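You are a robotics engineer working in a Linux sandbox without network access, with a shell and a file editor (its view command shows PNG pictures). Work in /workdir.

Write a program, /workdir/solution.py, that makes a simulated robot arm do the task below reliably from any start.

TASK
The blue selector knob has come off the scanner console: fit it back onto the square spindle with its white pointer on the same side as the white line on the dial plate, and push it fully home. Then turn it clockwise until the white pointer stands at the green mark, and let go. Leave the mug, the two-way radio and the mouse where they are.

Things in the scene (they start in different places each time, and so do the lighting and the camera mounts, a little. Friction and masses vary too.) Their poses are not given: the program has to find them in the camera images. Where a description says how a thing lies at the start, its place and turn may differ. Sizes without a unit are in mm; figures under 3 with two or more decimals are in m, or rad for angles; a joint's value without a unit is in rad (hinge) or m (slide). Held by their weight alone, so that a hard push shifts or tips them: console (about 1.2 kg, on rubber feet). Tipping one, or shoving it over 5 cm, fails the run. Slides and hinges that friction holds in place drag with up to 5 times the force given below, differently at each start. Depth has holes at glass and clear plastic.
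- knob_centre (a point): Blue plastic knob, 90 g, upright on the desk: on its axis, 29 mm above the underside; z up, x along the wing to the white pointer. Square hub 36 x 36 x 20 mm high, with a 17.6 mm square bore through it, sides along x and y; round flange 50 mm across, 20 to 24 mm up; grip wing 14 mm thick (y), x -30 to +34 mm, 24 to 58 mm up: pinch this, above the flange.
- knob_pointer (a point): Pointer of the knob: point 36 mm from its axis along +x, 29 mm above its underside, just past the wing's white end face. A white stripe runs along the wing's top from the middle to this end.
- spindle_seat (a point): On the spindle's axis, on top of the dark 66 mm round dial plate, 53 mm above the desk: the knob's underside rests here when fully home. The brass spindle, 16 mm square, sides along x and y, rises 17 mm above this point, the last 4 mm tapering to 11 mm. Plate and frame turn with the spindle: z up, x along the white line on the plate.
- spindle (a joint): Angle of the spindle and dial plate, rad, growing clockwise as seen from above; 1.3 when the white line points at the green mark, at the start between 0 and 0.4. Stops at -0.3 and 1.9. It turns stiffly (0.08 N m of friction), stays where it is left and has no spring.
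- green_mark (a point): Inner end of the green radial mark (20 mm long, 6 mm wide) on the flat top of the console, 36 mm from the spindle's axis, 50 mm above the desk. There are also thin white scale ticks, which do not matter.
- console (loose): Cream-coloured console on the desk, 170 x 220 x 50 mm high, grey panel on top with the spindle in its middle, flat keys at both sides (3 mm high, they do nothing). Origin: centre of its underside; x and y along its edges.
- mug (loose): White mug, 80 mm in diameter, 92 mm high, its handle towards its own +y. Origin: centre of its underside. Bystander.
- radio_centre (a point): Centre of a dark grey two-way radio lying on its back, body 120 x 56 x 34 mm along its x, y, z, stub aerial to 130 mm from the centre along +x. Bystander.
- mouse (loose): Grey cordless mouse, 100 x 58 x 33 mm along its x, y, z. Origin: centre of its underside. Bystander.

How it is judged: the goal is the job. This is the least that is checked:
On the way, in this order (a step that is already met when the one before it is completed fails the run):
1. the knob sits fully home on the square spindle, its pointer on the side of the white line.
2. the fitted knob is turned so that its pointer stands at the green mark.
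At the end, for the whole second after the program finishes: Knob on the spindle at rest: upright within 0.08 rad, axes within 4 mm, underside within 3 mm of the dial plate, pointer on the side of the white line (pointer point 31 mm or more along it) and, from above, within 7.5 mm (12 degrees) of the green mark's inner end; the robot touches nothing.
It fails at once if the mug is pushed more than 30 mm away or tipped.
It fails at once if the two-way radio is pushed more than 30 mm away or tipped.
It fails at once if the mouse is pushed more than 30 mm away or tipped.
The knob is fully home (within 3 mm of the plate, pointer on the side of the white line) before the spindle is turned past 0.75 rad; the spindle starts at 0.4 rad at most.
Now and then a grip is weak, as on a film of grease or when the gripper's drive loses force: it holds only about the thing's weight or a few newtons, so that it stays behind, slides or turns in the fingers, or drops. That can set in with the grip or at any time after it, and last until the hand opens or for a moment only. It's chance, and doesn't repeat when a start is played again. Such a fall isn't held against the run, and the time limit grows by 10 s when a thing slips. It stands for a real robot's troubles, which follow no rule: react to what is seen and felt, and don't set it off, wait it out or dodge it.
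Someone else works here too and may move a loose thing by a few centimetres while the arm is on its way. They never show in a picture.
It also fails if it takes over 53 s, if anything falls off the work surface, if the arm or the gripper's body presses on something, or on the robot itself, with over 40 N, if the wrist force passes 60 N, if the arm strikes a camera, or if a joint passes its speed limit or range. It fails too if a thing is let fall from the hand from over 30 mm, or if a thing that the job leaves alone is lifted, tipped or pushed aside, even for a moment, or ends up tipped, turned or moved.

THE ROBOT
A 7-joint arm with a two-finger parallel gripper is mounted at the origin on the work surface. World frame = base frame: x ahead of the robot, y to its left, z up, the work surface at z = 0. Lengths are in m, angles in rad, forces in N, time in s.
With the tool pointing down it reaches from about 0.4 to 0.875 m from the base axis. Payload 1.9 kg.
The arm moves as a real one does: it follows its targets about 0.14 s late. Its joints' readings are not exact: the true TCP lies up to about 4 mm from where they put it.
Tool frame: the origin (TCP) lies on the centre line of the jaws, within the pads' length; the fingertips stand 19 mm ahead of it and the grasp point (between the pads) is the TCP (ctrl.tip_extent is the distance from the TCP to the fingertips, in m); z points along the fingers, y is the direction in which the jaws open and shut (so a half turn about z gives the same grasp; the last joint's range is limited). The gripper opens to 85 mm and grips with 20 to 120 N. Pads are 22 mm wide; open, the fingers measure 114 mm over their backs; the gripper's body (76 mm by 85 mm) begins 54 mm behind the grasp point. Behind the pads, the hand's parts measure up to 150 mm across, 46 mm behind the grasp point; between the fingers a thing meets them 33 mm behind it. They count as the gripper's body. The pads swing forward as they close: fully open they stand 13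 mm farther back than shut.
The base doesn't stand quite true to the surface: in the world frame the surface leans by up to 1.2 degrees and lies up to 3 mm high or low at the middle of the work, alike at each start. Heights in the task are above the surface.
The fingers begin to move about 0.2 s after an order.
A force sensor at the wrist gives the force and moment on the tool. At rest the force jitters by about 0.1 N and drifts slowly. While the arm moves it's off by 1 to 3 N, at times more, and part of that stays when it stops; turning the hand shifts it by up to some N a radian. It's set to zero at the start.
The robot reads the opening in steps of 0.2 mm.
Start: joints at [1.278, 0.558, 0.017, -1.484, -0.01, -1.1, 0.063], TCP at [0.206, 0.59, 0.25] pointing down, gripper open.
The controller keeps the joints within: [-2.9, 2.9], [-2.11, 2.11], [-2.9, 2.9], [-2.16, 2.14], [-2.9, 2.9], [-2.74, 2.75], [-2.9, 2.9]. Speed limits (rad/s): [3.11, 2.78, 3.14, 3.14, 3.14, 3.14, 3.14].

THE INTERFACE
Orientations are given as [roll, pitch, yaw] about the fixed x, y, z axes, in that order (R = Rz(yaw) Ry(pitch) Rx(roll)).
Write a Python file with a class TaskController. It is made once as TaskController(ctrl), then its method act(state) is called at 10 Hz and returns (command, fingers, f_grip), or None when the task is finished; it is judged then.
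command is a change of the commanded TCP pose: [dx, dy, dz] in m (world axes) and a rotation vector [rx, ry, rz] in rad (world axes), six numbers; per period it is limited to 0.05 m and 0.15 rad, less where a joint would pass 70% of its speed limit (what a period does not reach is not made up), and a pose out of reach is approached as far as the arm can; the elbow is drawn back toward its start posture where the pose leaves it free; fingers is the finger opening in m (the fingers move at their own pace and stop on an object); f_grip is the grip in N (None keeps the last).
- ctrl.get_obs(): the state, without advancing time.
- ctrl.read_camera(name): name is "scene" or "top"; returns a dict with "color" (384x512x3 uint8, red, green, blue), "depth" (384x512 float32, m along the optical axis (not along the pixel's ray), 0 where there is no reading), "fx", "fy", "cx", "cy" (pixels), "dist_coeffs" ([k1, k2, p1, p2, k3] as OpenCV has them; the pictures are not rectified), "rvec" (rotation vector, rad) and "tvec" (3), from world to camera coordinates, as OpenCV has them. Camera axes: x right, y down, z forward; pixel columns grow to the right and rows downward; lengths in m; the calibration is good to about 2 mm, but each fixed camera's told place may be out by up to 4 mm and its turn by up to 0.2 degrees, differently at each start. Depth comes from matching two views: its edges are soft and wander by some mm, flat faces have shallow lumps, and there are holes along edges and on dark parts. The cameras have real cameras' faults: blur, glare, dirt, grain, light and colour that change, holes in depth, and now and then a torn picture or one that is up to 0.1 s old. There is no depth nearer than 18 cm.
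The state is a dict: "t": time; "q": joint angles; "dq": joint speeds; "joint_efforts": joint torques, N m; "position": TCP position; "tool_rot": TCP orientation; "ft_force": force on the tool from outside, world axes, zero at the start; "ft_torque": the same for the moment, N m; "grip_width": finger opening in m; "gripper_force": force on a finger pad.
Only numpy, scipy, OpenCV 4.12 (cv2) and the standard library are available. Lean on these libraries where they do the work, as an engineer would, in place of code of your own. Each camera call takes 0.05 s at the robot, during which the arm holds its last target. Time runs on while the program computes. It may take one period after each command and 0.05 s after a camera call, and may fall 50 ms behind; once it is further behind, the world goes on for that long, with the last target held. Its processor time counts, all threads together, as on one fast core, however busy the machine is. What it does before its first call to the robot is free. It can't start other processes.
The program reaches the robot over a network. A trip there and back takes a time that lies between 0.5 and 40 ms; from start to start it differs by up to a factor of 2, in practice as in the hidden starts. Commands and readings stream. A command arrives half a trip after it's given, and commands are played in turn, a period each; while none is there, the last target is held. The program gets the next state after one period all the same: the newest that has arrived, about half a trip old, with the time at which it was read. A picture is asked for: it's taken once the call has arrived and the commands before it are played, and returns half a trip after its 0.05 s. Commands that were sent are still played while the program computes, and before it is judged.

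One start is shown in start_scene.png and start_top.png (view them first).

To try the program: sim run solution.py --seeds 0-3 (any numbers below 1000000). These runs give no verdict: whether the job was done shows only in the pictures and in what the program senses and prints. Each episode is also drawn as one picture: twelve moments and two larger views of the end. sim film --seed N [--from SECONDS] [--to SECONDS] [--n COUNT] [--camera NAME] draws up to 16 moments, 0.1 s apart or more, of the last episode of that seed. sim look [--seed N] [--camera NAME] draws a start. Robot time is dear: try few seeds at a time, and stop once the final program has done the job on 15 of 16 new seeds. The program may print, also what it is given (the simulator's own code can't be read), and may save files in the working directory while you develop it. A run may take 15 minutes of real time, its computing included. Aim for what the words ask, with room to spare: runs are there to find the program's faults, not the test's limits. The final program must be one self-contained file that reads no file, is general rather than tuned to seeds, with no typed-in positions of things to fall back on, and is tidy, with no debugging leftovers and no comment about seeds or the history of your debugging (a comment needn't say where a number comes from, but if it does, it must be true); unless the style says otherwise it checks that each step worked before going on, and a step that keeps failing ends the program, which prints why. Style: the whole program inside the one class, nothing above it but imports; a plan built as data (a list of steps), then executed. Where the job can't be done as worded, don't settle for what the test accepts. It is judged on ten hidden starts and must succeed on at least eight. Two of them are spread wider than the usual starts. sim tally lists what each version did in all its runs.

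View /workdir/start_scene.png

View /workdir/start_top.png

```bash
cd /workdir; ls -la; sim --help; sim run --help; sim look --help; sim film --help; python3 -c "import cv2,scipy,sys;print(cv2.__version__,scipy.__version__,sys.version)"; nproc
```

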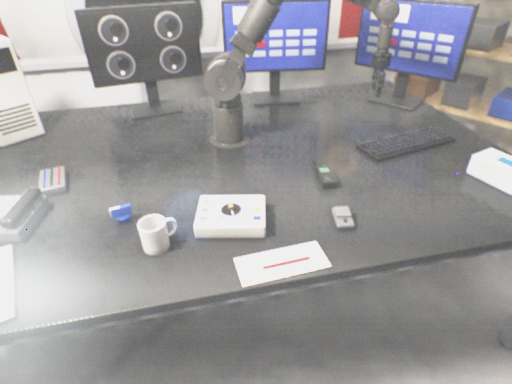

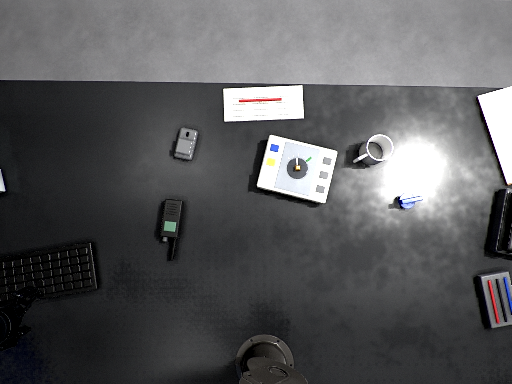

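```text
total 536
drwxr-xr-x  3 agent agent   4096 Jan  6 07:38 .
drwxr-xr-x 23 root  root    4096 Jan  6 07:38 ..
drwxr-xr-x  2 agent agent   4096 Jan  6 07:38 pics
-rw-r--r--  1 agent agent 275041 Jan  1  1970 start_scene.png
-rw-r--r--  1 agent agent 255946 Jan  1  1970 start_top.png
usage: sim [-h] {run,look,film,tally} ...

positional arguments:
  {run,look,film,tally}

options:
  -h, --help            show this help message and exit
usage: sim run [-h] [--seeds SEEDS] [--film] program

positional arguments:
  program

options:
  -h, --help     show this help message and exit
  --seeds SEEDS
  --film
usage: sim look [-h] [--seed SEED] [--camera CAMERA]

options:
  -h, --help       show this help message and exit
  --seed SEED
  --camera CAMERA
usage: sim film [-h] [--seed SEED] [--from START] [--to STOP] [--n N]
                [--camera CAMERA]

options:
  -h, --help       show this help message and exit
  --seed SEED
  --from START
  --to STOP
  --n N
  --camera CAMERA
4.12.0 1.16.1 3.13.15 (main, Aug  5 2026, 12:25:43) [GCC 15.3.0]
4
```

```bash
cd /workdir; mkdir -p data; cat > cap.py <<'E'
import numpy as np, pickle, time, os
class TaskController:
    def __init__(s, ctrl):
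        s.c=ctrl
    def act(s, st):
        c=s.c
        print([a for a in dir(c) if not a.startswith('_')], c.tip_extent)
        print(st)
        d={'top':[c.read_camera('top') for _ in range(8)],'scene':[c.read_camera('scene') for _ in range(6)],'st':st}
        print(c.get_obs()['t'])
        for n in ('top','scene'): print({k:v for k,v in d[n][0].items() if k not in('color','depth')})
        pickle.dump(d,open('data/cap_%d.pkl'%int(time.time()*1000),'wb'))
        return None
E
sim run cap.py --seeds 0-5; ls data pics
```

```text
seed 0: ran (2.56 s)
  peaks (forces smoothed over 0.04 s; joint_speed as a share of its limit): {'wrist_N': 0.09, 'joint_speed': 0.0}
  printed:
    ['MotionError', 'get_obs', 'read_camera', 'tip_extent'] 0.019
    {'t': 0.0, 'q': array([ 1.27819674,  0.55886635,  0.01739119, -1.48482908, -0.01020867,
           -1.09960544,  0.06260205]), 'dq': array([-5.53658557e-04, -6.35720606e-04, -5.69869000e-04, -6.42486952e-04,
            2.03132231e-04,  2.05616945e-03, -1.40546245e-06]), 'joint_efforts': array([ 3.77050962e-03, -7.73138463e+01, -2.31287012e+00,  1.98846029e+01,
           -7.18919537e-01,  2.96468913e-02,  5.22246440e-02]), 'position': array([0.20579098, 0.58982811, 0.249411  ]), 'tool_rot': array([-3.14156189e+00,  1.62358616e-03,  1.23500500e+00]), 'ft_force': array([0., 0., 0.]), 'ft_torque': array([-0.00167164, -0.00108128, -0.00251441]), 'gripper_force': 0.0, 'grip_width': 0.085374}
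    1.2417
    {'fx': 370.9653333333333, 'fy': 371.09866666666665, 'cx': 257.036, 'cy': 191.57466666666667, 'dist_coeffs': array([ 8.700e-03, -5.664e-02, -3.500e-04,  8.000e-05,  3.764e-02]), 'rvec': array([ 2.1764782 , -2.18847527,  0.10498302]), 'tvec': array([0.0186715 , 0.53983566, 1.15690026])}
    {'fx': 368.5973333333333, 'fy': 368.70933333333335, 'cx': 257.532, 'cy': 191.94266666666667, 'dist_coeffs': array([0., 0., 0., 0., 0.]), 'rvec': array([ 1.79410838,  1.42400164, -0.74061696]), 'tvec': array([-0.149273  , -0.24473476,  1.72618267])}
seed 1: ran (2.51 s)
  peaks (forces smoothed over 0.04 s; joint_speed as a share of its limit): {'wrist_N': 0.09, 'joint_speed': 0.0}
  printed:
    ['MotionError', 'get_obs', 'read_camera', 'tip_extent'] 0.019
    {'t': 0.0, 'q': array([ 1.27819802,  0.55886753,  0.0173894 , -1.48483035, -0.01020831,
           -1.09960204,  0.06259951]), 'dq': array([-0.00046665, -0.00041475,  0.0005653 , -0.00012776,  0.00027782,
            0.00160454,  0.00016906]), 'joint_efforts': array([ 1.13918952e-02, -7.72571360e+01, -2.28560739e+00,  1.99521102e+01,
           -6.68402680e-01,  5.14276374e-02,  5.13367125e-02]), 'position': array([0.20579111, 0.58982828, 0.24940991]), 'tool_rot': array([-3.14156243e+00,  1.62262727e-03,  1.23500715e+00]), 'ft_force': array([0., 0., 0.]), 'ft_torque': array([ 0.00248124, -0.00567697,  0.00167959]), 'gripper_force': 0.0, 'grip_width': 0.085374}
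    1.1917
    {'fx': 370.9653333333333, 'fy': 371.09866666666665, 'cx': 257.036, 'cy': 191.57466666666667, 'dist_coeffs': array([ 8.700e-03, -5.664e-02, -3.500e-04,  8.000e-05,  3.764e-02]), 'rvec': array([ 2.15435952, -2.19760777,  0.11200915]), 'tvec': array([0.03874009, 0.53743589, 1.17564136])}
    {'fx': 368.5973333333333, 'fy': 368.70933333333335, 'cx': 257.532, 'cy': 191.94266666666667, 'dist_coeffs': array([0., 0., 0., 0., 0.]), 'rvec': array([ 1.78847302,  1.38490068, -0.7380067 ]), 'tvec': array([-0.17057681, -0.23515796,  1.71362715])}
seed 2: ran (2.47 s)
  peaks (forces smoothed over 0.04 s; joint_speed as a share of its limit): {'wrist_N': 0.09, 'joint_speed': 0.0}
  printed:
    ['MotionError', 'get_obs', 'read_camera', 'tip_extent'] 0.019
    {'t': 0.0, 'q': array([ 1.27819975,  0.55886757,  0.01739023, -1.4848292 , -0.01020971,
           -1.09960101,  0.06260037]), 'dq': array([ 4.12235670e-04, -1.77359660e-04,  2.79461869e-04, -1.07625533e-03,
            2.04369503e-04,  1.30094361e-03, -1.48649670e-05]), 'joint_efforts': array([ 2.74743326e-03, -7.73091897e+01, -2.37036548e+00,  1.98839843e+01,
           -7.03383133e-01,  3.34957418e-02, -9.11656180e-03]), 'position': array([0.20579029, 0.58982961, 0.24941031]), 'tool_rot': array([-3.14156310e+00,  1.62042791e-03,  1.23500935e+00]), 'ft_force': array([0., 0., 0.]), 'ft_torque': array([ 0.00062489,  0.0032601 , -0.00177558]), 'gripper_force': 0.0, 'grip_width': 0.085374}
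    1.15
    {'fx': 370.9653333333333, 'fy': 371.09866666666665, 'cx': 257.036, 'cy': 191.57466666666667, 'dist_coeffs': array([ 8.700e-03, -5.664e-02, -3.500e-04,  8.000e-05,  3.764e-02]), 'rvec': array([ 2.20931689, -2.17330252,  0.1353196 ]), 'tvec': array([0.0075223 , 0.54198837, 1.18145435])}
    {'fx': 368.5973333333333, 'fy': 368.70933333333335, 'cx': 257.532, 'cy': 191.94266666666667, 'dist_coeffs': array([0., 0., 0., 0., 0.]), 'rvec': array([ 1.80365154,  1.41669171, -0.76947437]), 'tvec': array([-0.13445442, -0.25410605,  1.73784984])}
seed 3: ran (2.56 s)
  peaks (forces smoothed over 0.04 s; joint_speed as a share of its limit): {'wrist_N': 0.09, 'joint_speed': 0.0}
  printed:
    ['MotionError', 'get_obs', 'read_camera', 'tip_extent'] 0.019
    {'t': 0.0, 'q': array([ 1.2781985 ,  0.55886734,  0.01738895, -1.48482934, -0.01020658,
           -1.09960272,  0.06260077]), 'dq': array([ 1.01657691e-04, -5.99307711e-05, -1.94524394e-04, -9.37722296e-04,
           -8.38927024e-05,  7.90877578e-04, -9.24565910e-05]), 'joint_efforts': array([ 6.03232169e-02, -7.72849724e+01, -2.34075764e+00,  1.98321934e+01,
           -7.04857499e-01,  6.64118499e-02,  6.31724043e-02]), 'position': array([0.20579068, 0.58982863, 0.24941033]), 'tool_rot': array([-3.14156111e+00,  1.62219084e-03,  1.23500519e+00]), 'ft_force': array([0., 0., 0.]), 'ft_torque': array([-0.00165138, -0.00229571, -0.00351054]), 'gripper_force': 0.0, 'grip_width': 0.085374}
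    1.2417
    {'fx': 370.9653333333333, 'fy': 371.09866666666665, 'cx': 257.036, 'cy': 191.57466666666667, 'dist_coeffs': array([ 8.700e-03, -5.664e-02, -3.500e-04,  8.000e-05,  3.764e-02]), 'rvec': array([ 2.21475318, -2.16380702,  0.06333608]), 'tvec': array([0.03116085, 0.52085097, 1.19626686])}
    {'fx': 368.5973333333333, 'fy': 368.70933333333335, 'cx': 257.532, 'cy': 191.94266666666667, 'dist_coeffs': array([0., 0., 0., 0., 0.]), 'rvec': array([ 1.79836926,  1.41631616, -0.75199575]), 'tvec': array([-0.13794915, -0.25696954,  1.73831209])}
seed 4: ran (2.44 s)
  peaks (forces smoothed over 0.04 s; joint_speed as a share of its limit): {'wrist_N': 0.09, 'joint_speed': 0.0}
  printed:
    ['MotionError', 'get_obs', 'read_camera', 'tip_extent'] 0.019
    {'t': 0.0, 'q': array([ 1.27819832,  0.55886758,  0.01738987, -1.48482831, -0.01020804,
           -1.0996028 ,  0.06259799]), 'dq': array([-1.30694802e-04, -6.53522634e-04, -3.50261830e-04, -5.02162088e-04,
            1.44305133e-04,  1.03371627e-03, -9.39992794e-05]), 'joint_efforts': array([ 2.30989259e-02, -7.73550856e+01, -2.36148144e+00,  1.98943843e+01,
           -7.30655738e-01,  1.08153759e-01, -2.28546361e-02]), 'position': array([0.20579084, 0.58982919, 0.24941055]), 'tool_rot': array([-3.14156187e+00,  1.62143094e-03,  1.23500923e+00]), 'ft_force': array([0., 0., 0.]), 'ft_torque': array([ 0.00652054, -0.00468332,  0.00700231]), 'gripper_force': 0.0, 'grip_width': 0.085374}
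    1.125
    {'fx': 370.9653333333333, 'fy': 371.09866666666665, 'cx': 257.036, 'cy': 191.57466666666667, 'dist_coeffs': array([ 8.700e-03, -5.664e-02, -3.500e-04,  8.000e-05,  3.764e-02]), 'rvec': array([ 2.18138736, -2.15315164,  0.09919876]), 'tvec': array([0.02785525, 0.54355981, 1.17756076])}
    {'fx': 368.5973333333333, 'fy': 368.70933333333335, 'cx': 257.532, 'cy': 191.94266666666667, 'dist_coeffs': array([0., 0., 0., 0., 0.]), 'rvec': array([ 1.78461678,  1.40223604, -0.76608301]), 'tvec': array([-0.16156533, -0.21785504,  1.73564274])}
seed 5: ran (2.33 s)
  peaks (forces smoothed over 0.04 s; joint_speed as a share of its limit): {'wrist_N': 0.09, 'joint_speed': 0.0}
  printed:
    ['MotionError', 'get_obs', 'read_camera', 'tip_extent'] 0.019
    {'t': 0.0, 'q': array([ 1.2781986 ,  0.55886622,  0.01738953, -1.4848313 , -0.0102078 ,
           -1.09960442,  0.0625976 ]), 'dq': array([-0.0002505 , -0.00091672,  0.00010383, -0.00065176,  0.00017837,
            0.00040248, -0.00043897]), 'joint_efforts': array([ 4.67526693e-02, -7.73688596e+01, -2.30950551e+00,  1.98060900e+01,
           -7.40889255e-01,  1.94118192e-02,  7.53672789e-02]), 'position': array([0.20579027, 0.58982739, 0.24941036]), 'tool_rot': array([-3.14156205e+00,  1.62466921e-03,  1.23500953e+00]), 'ft_force': array([0., 0., 0.]), 'ft_torque': array([-0.00055106,  0.00147501,  0.00236446]), 'gripper_force': 0.0, 'grip_width': 0.085374}
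    1.0167
    {'fx': 370.9653333333333, 'fy': 371.09866666666665, 'cx': 257.036, 'cy': 191.57466666666667, 'dist_coeffs': array([ 8.700e-03, -5.664e-02, -3.500e-04,  8.000e-05,  3.764e-02]), 'rvec': array([ 2.17733619, -2.20768394,  0.11680117]), 'tvec': array([0.02633472, 0.52844896, 1.17472493])}
    {'fx': 368.5973333333333, 'fy': 368.70933333333335, 'cx': 257.532, 'cy': 191.94266666666667, 'dist_coeffs': array([0., 0., 0., 0., 0.]), 'rvec': array([ 1.77647061,  1.42292487, -0.73452022]), 'tvec': array([-0.14516119, -0.24314767,  1.72719134])}
6 run
data:
cap_1799221168326.pkl
cap_1799221168626.pkl
cap_1799221169052.pkl
cap_1799221169579.pkl
cap_1799221174631.pkl
cap_1799221175316.pkl

pics:
```

```bash
cd /workdir; cat > v.py <<'E'
import pickle,glob,numpy as np,cv2
fs=sorted(glob.glob('data/cap_*.pkl'))
D=[pickle.load(open(f,'rb')) for f in fs]
for n in('top','scene'):
    ims=[d[n][0]['color'][...,::-1] for d in D]
    cv2.imwrite(f'pics/all_{n}.png',np.vstack([np.hstack(ims[:3]),np.hstack(ims[3:6])]))
for d in D:
  for n in('top','scene'):
    c=d[n][0];R=cv2.Rodrigues(c['rvec'])[0];print(n,-R.T@c['tvec'],R[2])
E
python3 v.py
```

View /workdir/pics/all_top.png

View /workdir/pics/all_scene.png

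```text
top [0.43350882 0.05613541 1.22415738] [ 0.08981867 -0.03293635 -0.99541338]
scene [ 1.56492247 -0.19727023  0.78413779] [-0.80228005  0.16698032 -0.57311804]
top [0.44677054 0.03922372 1.22562992] [ 0.06040499  0.00333948 -0.99816837]
scene [ 1.56349493 -0.21315324  0.78539261] [-0.79911481  0.17900685 -0.57390946]
top [0.43887816 0.02820385 1.19865754] [ 0.08563875 -0.01059348 -0.99626993]
scene [ 1.54496704 -0.2017189   0.79641099] [-0.79585107  0.18230025 -0.57739735]
top [0.42383423 0.0381999  1.22121908] [ 0.095128   -0.00844847 -0.9954292 ]
scene [ 1.54691367 -0.22400402  0.76012764] [-0.80371884  0.20795255 -0.557487  ]
top [0.42447797 0.02542143 1.22558343] [ 0.09852283  0.00789757 -0.99510345]
scene [ 1.56128107 -0.18748131  0.78311688] [-0.81060044  0.18106269 -0.55690505]
top [0.43275346 0.05062707 1.21247344] [ 0.08029292 -0.02643476 -0.99642072]
scene [ 1.55035102 -0.21529253  0.78322624] [-0.8005491   0.18984019 -0.56840289]
```

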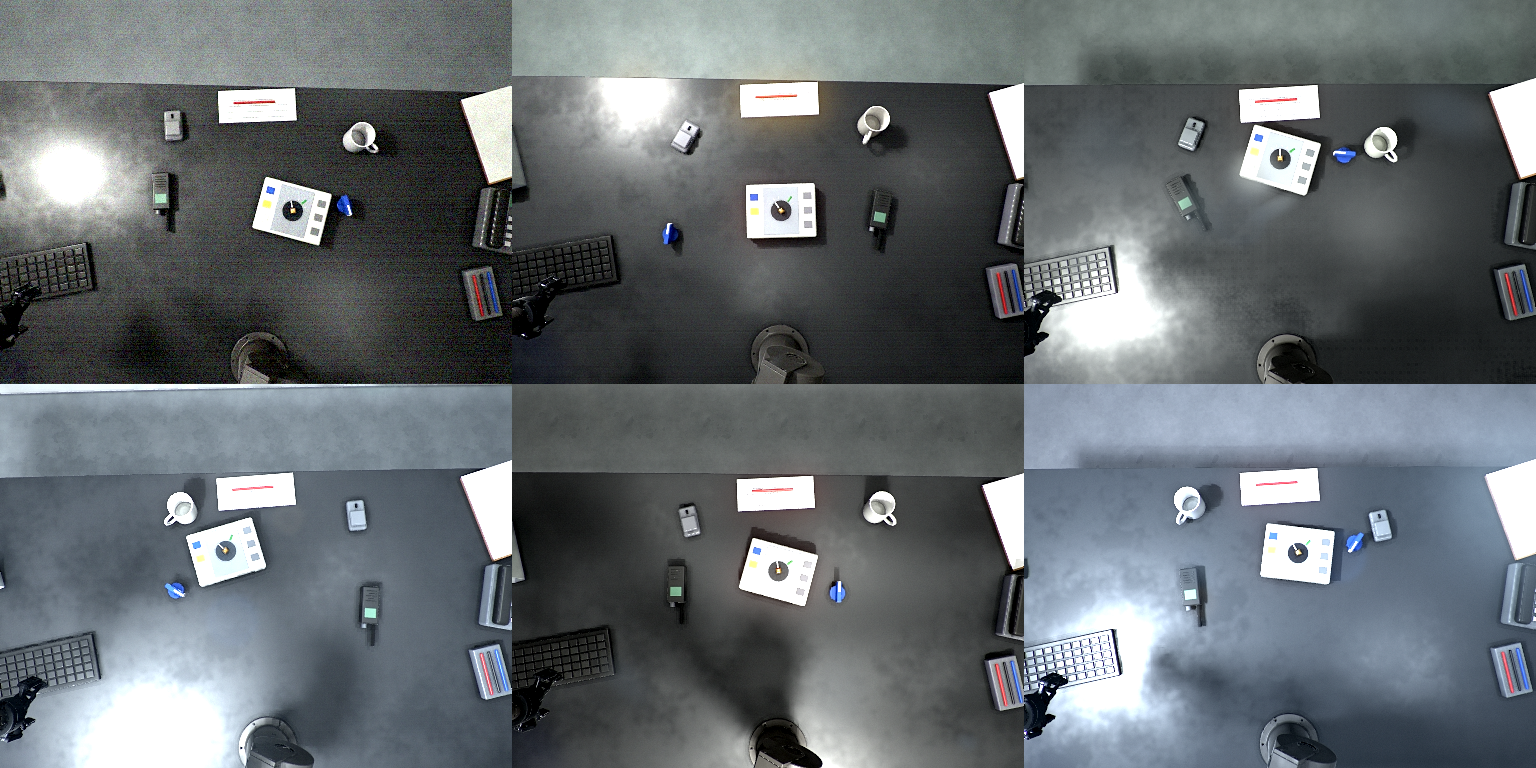

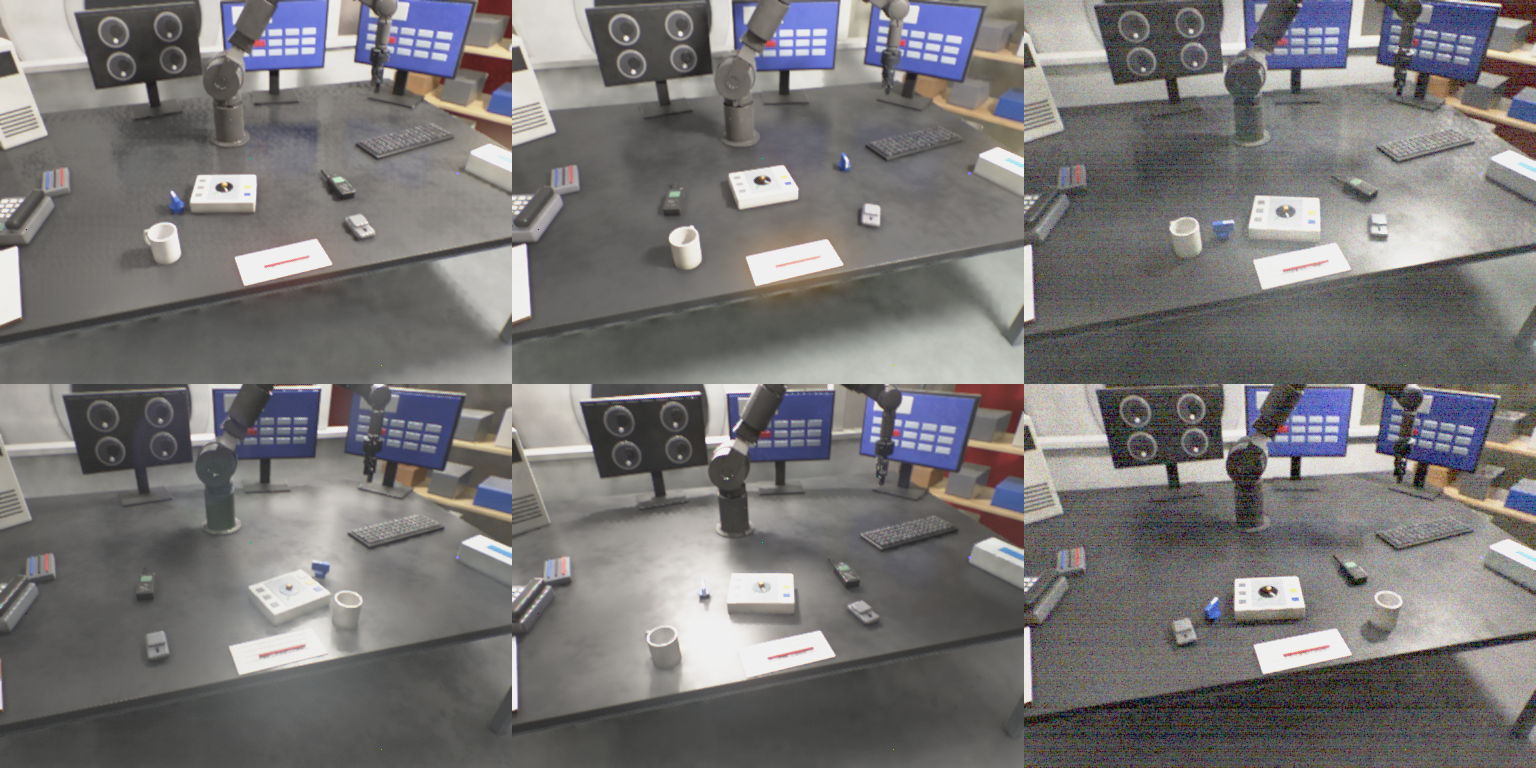

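```bash
cd /workdir; cat > v.py <<'E'
import pickle,glob,numpy as np,cv2
fs=sorted(glob.glob('data/cap_*.pkl'))
D=[pickle.load(open(f,'rb')) for f in fs]
K=[(345,205),(158,234),(320,155),(176,206),(325,208),(331,158)]
C=[(293,210),(269,210),(256,158),(226,166),(267,187),(274,168)]
def hmap(c,dep):
    v,u=np.mgrid[:384,:512]
    Km=np.array([[c['fx'],0,c['cx']],[0,c['fy'],c['cy']],[0,0,1]])
    p=cv2.undistortPoints(np.stack([u,v],-1).reshape(-1,1,2).astype(float),Km,c['dist_coeffs']).reshape(384,512,2)
    P=np.dstack([p*dep[...,None],dep]);R=cv2.Rodrigues(c['rvec'])[0]
    return (P-c['tvec'])@R
rows=[]
for d,k,cc in zip(D,K,C):
    im=np.mean([c['color'] for c in d['top']],0)[...,::-1].astype(np.uint8)
    de=np.array([c['depth'] for c in d['top']]);de[de==0]=np.nan;de=np.nanmedian(de,0)
    W=hmap(d['top'][0],de);h=cv2.applyColorMap(np.clip(np.nan_to_num((W[...,2]+.01)/.09*255),0,255).astype(np.uint8),cv2.COLORMAP_TURBO);h[np.isnan(de)]=0
    cr=lambda I,p,r:cv2.resize(I[p[1]-r:p[1]+r,p[0]-r:p[0]+r],(256,256),interpolation=cv2.INTER_NEAREST)
    rows.append(np.hstack([cr(d['top'][0]['color'][...,::-1],k,16),cr(im,k,16),cr(h,k,16),cr(im,cc,22),cr(h,cc,50),cr(im,cc,50)]))
    print(W[cc[1],cc[0]],W[k[1],k[0]],[round(float(np.abs(c['color'].astype(float)[...,::-1]-im).mean()),1) for c in d['top']])
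cv2.imwrite('pics/z.png',np.vstack(rows))
E
python3 v.py 2>/dev/null
```

View /workdir/pics/z.png

```text
[ 0.4820793  -0.09566935  0.06670125] [ 0.50148751 -0.26465718  0.04932342] [9.0, 9.0, 9.3, 9.1, 9.2, 9.5, 9.0, 9.0]
[0.46018929 0.00448757 0.06836177] [0.37664713 0.35237487 0.04976462] [2.7, 2.6, 2.6, 2.6, 2.6, 2.6, 2.6, 2.6]
[0.63901449 0.01880303 0.07313967] [ 0.65161523 -0.18216772  0.05091836] [1.2, 1.1, 1.1, 1.1, 1.1, 1.1, 1.1, 1.1]
[0.61714769 0.12450976 0.06478142] [0.4949608  0.28447277 0.05149647] [1.3, 1.3, 1.3, 1.3, 1.3, 1.3, 1.3, 1.3]
[0.5540936  0.00349444 0.06634254] [ 0.49128055 -0.180888    0.05126344] [3.7, 3.7, 5.3, 3.5, 4.3, 5.0, 3.9, 4.9]
[ 0.59907853 -0.03427044  0.0601795 ] [ 0.63129789 -0.21829246  0.04566439] [1.1, 1.1, 1.1, 1.1, 1.1, 1.1, 1.1, 1.1]
```

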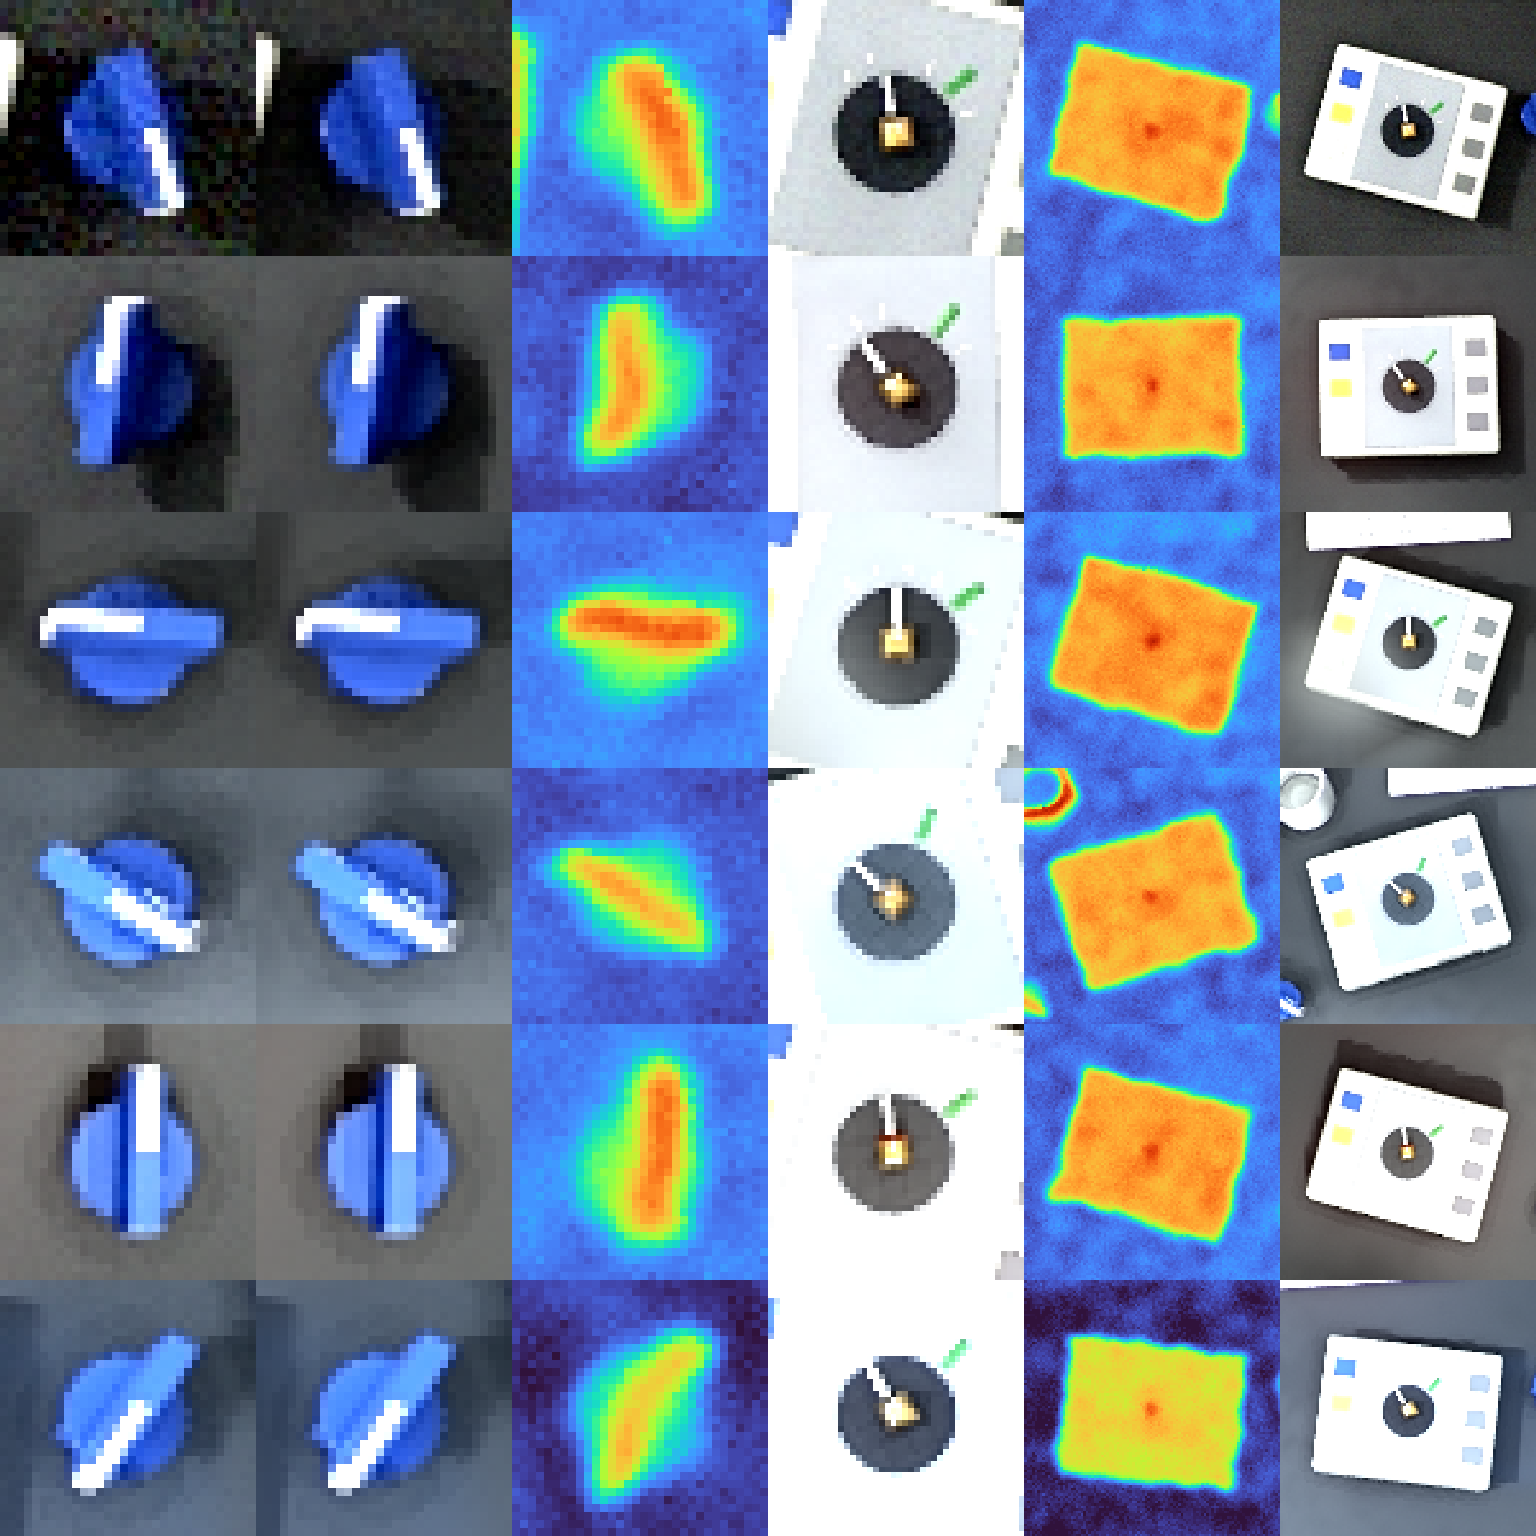

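```bash
cd /workdir; time sim look --seed 10 --camera top; ls pics . ; cat > p.py <<'E'
import pickle,glob,numpy as np,cv2
for f in sorted(glob.glob('data/cap_*.pkl')):
  d=pickle.load(open(f,'rb'))
  for n in('top','scene'):
    c=d[n][0]
    de=np.array([c['depth'] for c in d[n]]);de[de==0]=np.nan;dep=np.nanmedian(de,0)
    v,u=np.mgrid[:384,:512]
    Km=np.array([[c['fx'],0,c['cx']],[0,c['fy'],c['cy']],[0,0,1]])
    p=cv2.undistortPoints(np.stack([u,v],-1).reshape(-1,1,2).astype(float),Km,c['dist_coeffs']).reshape(384,512,2)
    P=np.dstack([p*dep[...,None],dep]);R=cv2.Rodrigues(c['rvec'])[0]
    W=((P-c['tvec'])@R).reshape(-1,3)
    m=(W[:,0]>.25)&(W[:,0]<.8)&(abs(W[:,1])<.45)&(abs(W[:,2])<.025)
    W=W[m];A=np.c_[W[:,0]-.55,W[:,1],np.ones(len(W))];k=np.ones(len(W),bool)
    for i in range(4):
        s=np.linalg.lstsq(A[k],W[k,2],rcond=None)[0];r=W[:,2]-A@s;k=abs(r)<.006
    print(n,np.degrees(s[:2]).round(2),(s[2]*1e3).round(1),(r[k].std()*1e3).round(1),len(W))
E
python3 p.py 2>/dev/null
```

```text
picture: /workdir/pics/look_1.png
.:
cap.py
data
pics
start_scene.png
start_top.png
v.py

pics:
all_scene.png
all_top.png
look_1.png
z.png
top [ 0.23 -0.48] 2.1 2.1 39747
scene [ 0.13 -0.23] -0.2 2.3 20896
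top [ 0.08 -0.57] 1.6 2.0 39989
scene [ 0.17 -0.59] -4.9 2.4 21204
top [ 0.03 -0.35] 3.8 2.0 41766
scene [-0.04 -0.31] 7.4 2.4 20870
top [ 0.05 -0.25] 1.7 2.1 40276
scene [ 0.16 -0.23] -5.8 2.3 21668
top [-0.03 -0.49] 3.0 2.1 40161
scene [ 0.09 -0.4 ] 6.3 2.3 20653
top [ 0.09 -0.41] -6.8 2.1 41061
scene [-0.12 -0.49] -1.0 2.3 21397

real	0m1.647s
user	0m0.037s
sys	0m0.000s
```

```bash
cd /workdir; for s in $(seq 11 45); do sim look --seed $s --camera top >/dev/null; done; python3 - <<'E'
import cv2,numpy as np
ims=[cv2.imread(f'pics/look_{i}.png') for i in range(1,37)];print(ims[0].shape)
ims=[cv2.resize(i,(512,384))[80:290,110:420] for i in ims]
cv2.imwrite('pics/m.png',np.vstack([np.hstack(ims[i:i+6]) for i in range(0,36,6)]))
E
```

View /workdir/pics/m.png

```text
(384, 512, 3)
```

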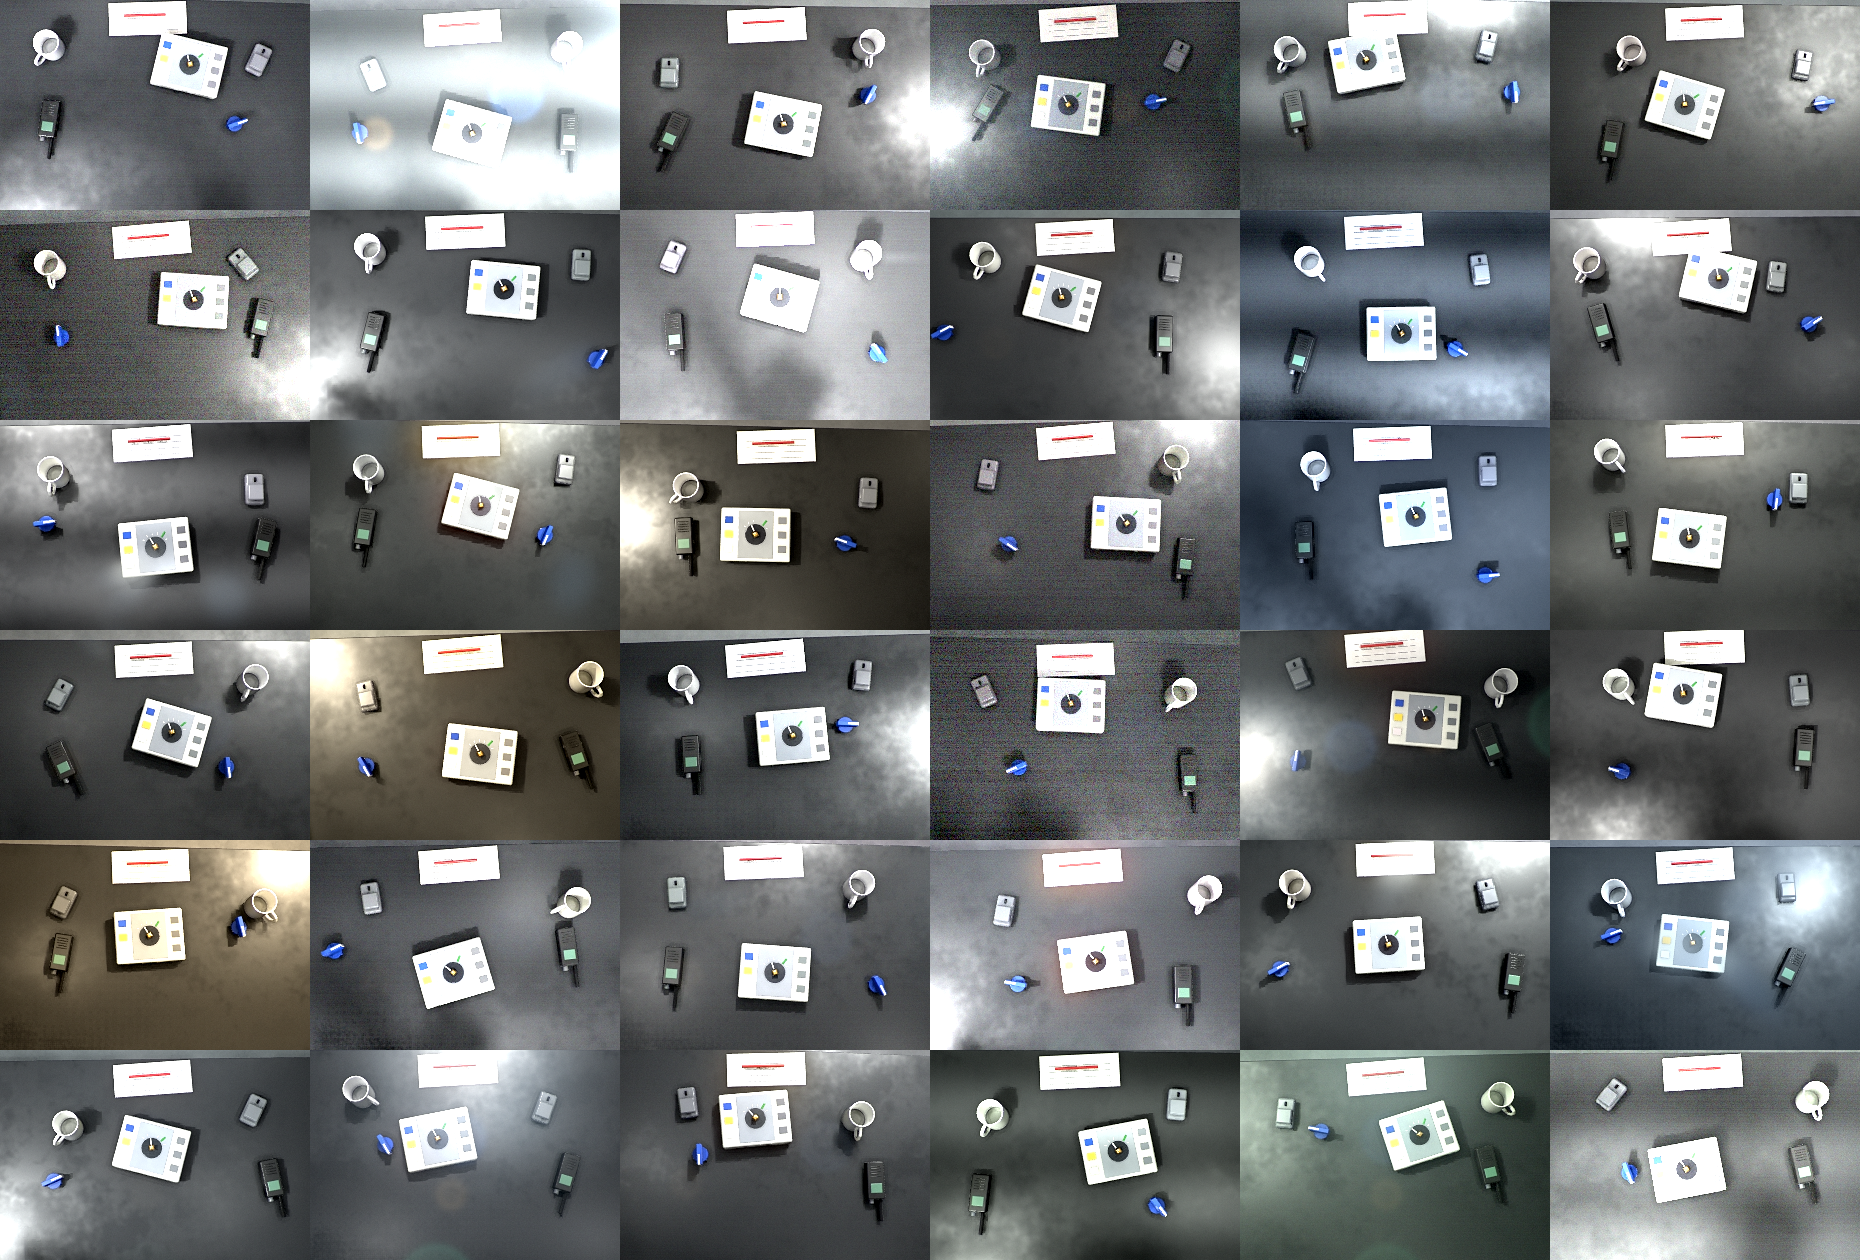

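```bash
cd /workdir; cat > cap.py <<'E'
import numpy as np, pickle, time, os
class TaskController:
    def __init__(s, ctrl):
        s.c=ctrl
    def act(s, st):
        c=s.c
        d={'top':[c.read_camera('top') for _ in range(5)],'scene':[c.read_camera('scene') for _ in range(4)],'st':st}
        f='data/cap_%d.pkl'%int(time.time()*1000);print(f)
        pickle.dump(d,open(f,'wb'))
        return None
E
sim run cap.py --seeds 11,18,45,34,20,41,32,31 | grep -v peaks; rm pics/look_*
cat > v.py <<'E'
import pickle,glob,numpy as np,cv2
fs=sorted(glob.glob('data/cap_*.pkl'))[6:]
D=[pickle.load(open(f,'rb')) for f in fs]
rows=[]
for d in D:
    a=np.mean([c['color'] for c in d['top']],0)[90:260,130:400,::-1].astype(np.uint8)
    b=np.mean([c['color'] for c in d['scene']],0)[120:290,110:380,::-1].astype(np.uint8)
    rows.append(cv2.resize(np.hstack([a,b]),None,fx=2,fy=2,interpolation=cv2.INTER_NEAREST))
cv2.imwrite('pics/z.png',np.hstack([np.vstack(rows[:4]),np.vstack(rows[4:])]))
E
python3 v.py
```

View /workdir/pics/z.png

```text
seed 11: ran (1.98 s)
  printed:
    data/cap_1799221366886.pkl
seed 18: ran (2.11 s)
  printed:
    data/cap_1799221367573.pkl
seed 45: ran (2.06 s)
  printed:
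    data/cap_1799221366501.pkl
seed 34: ran (1.96 s)
  printed:
    data/cap_1799221366777.pkl
seed 20: ran (2.05 s)
  printed:
    data/cap_1799221371659.pkl
seed 41: ran (1.98 s)
  printed:
    data/cap_1799221371923.pkl
seed 32: ran (1.98 s)
  printed:
    data/cap_1799221371917.pkl
seed 31: ran (2.11 s)
  printed:
    data/cap_1799221373114.pkl
8 run
```

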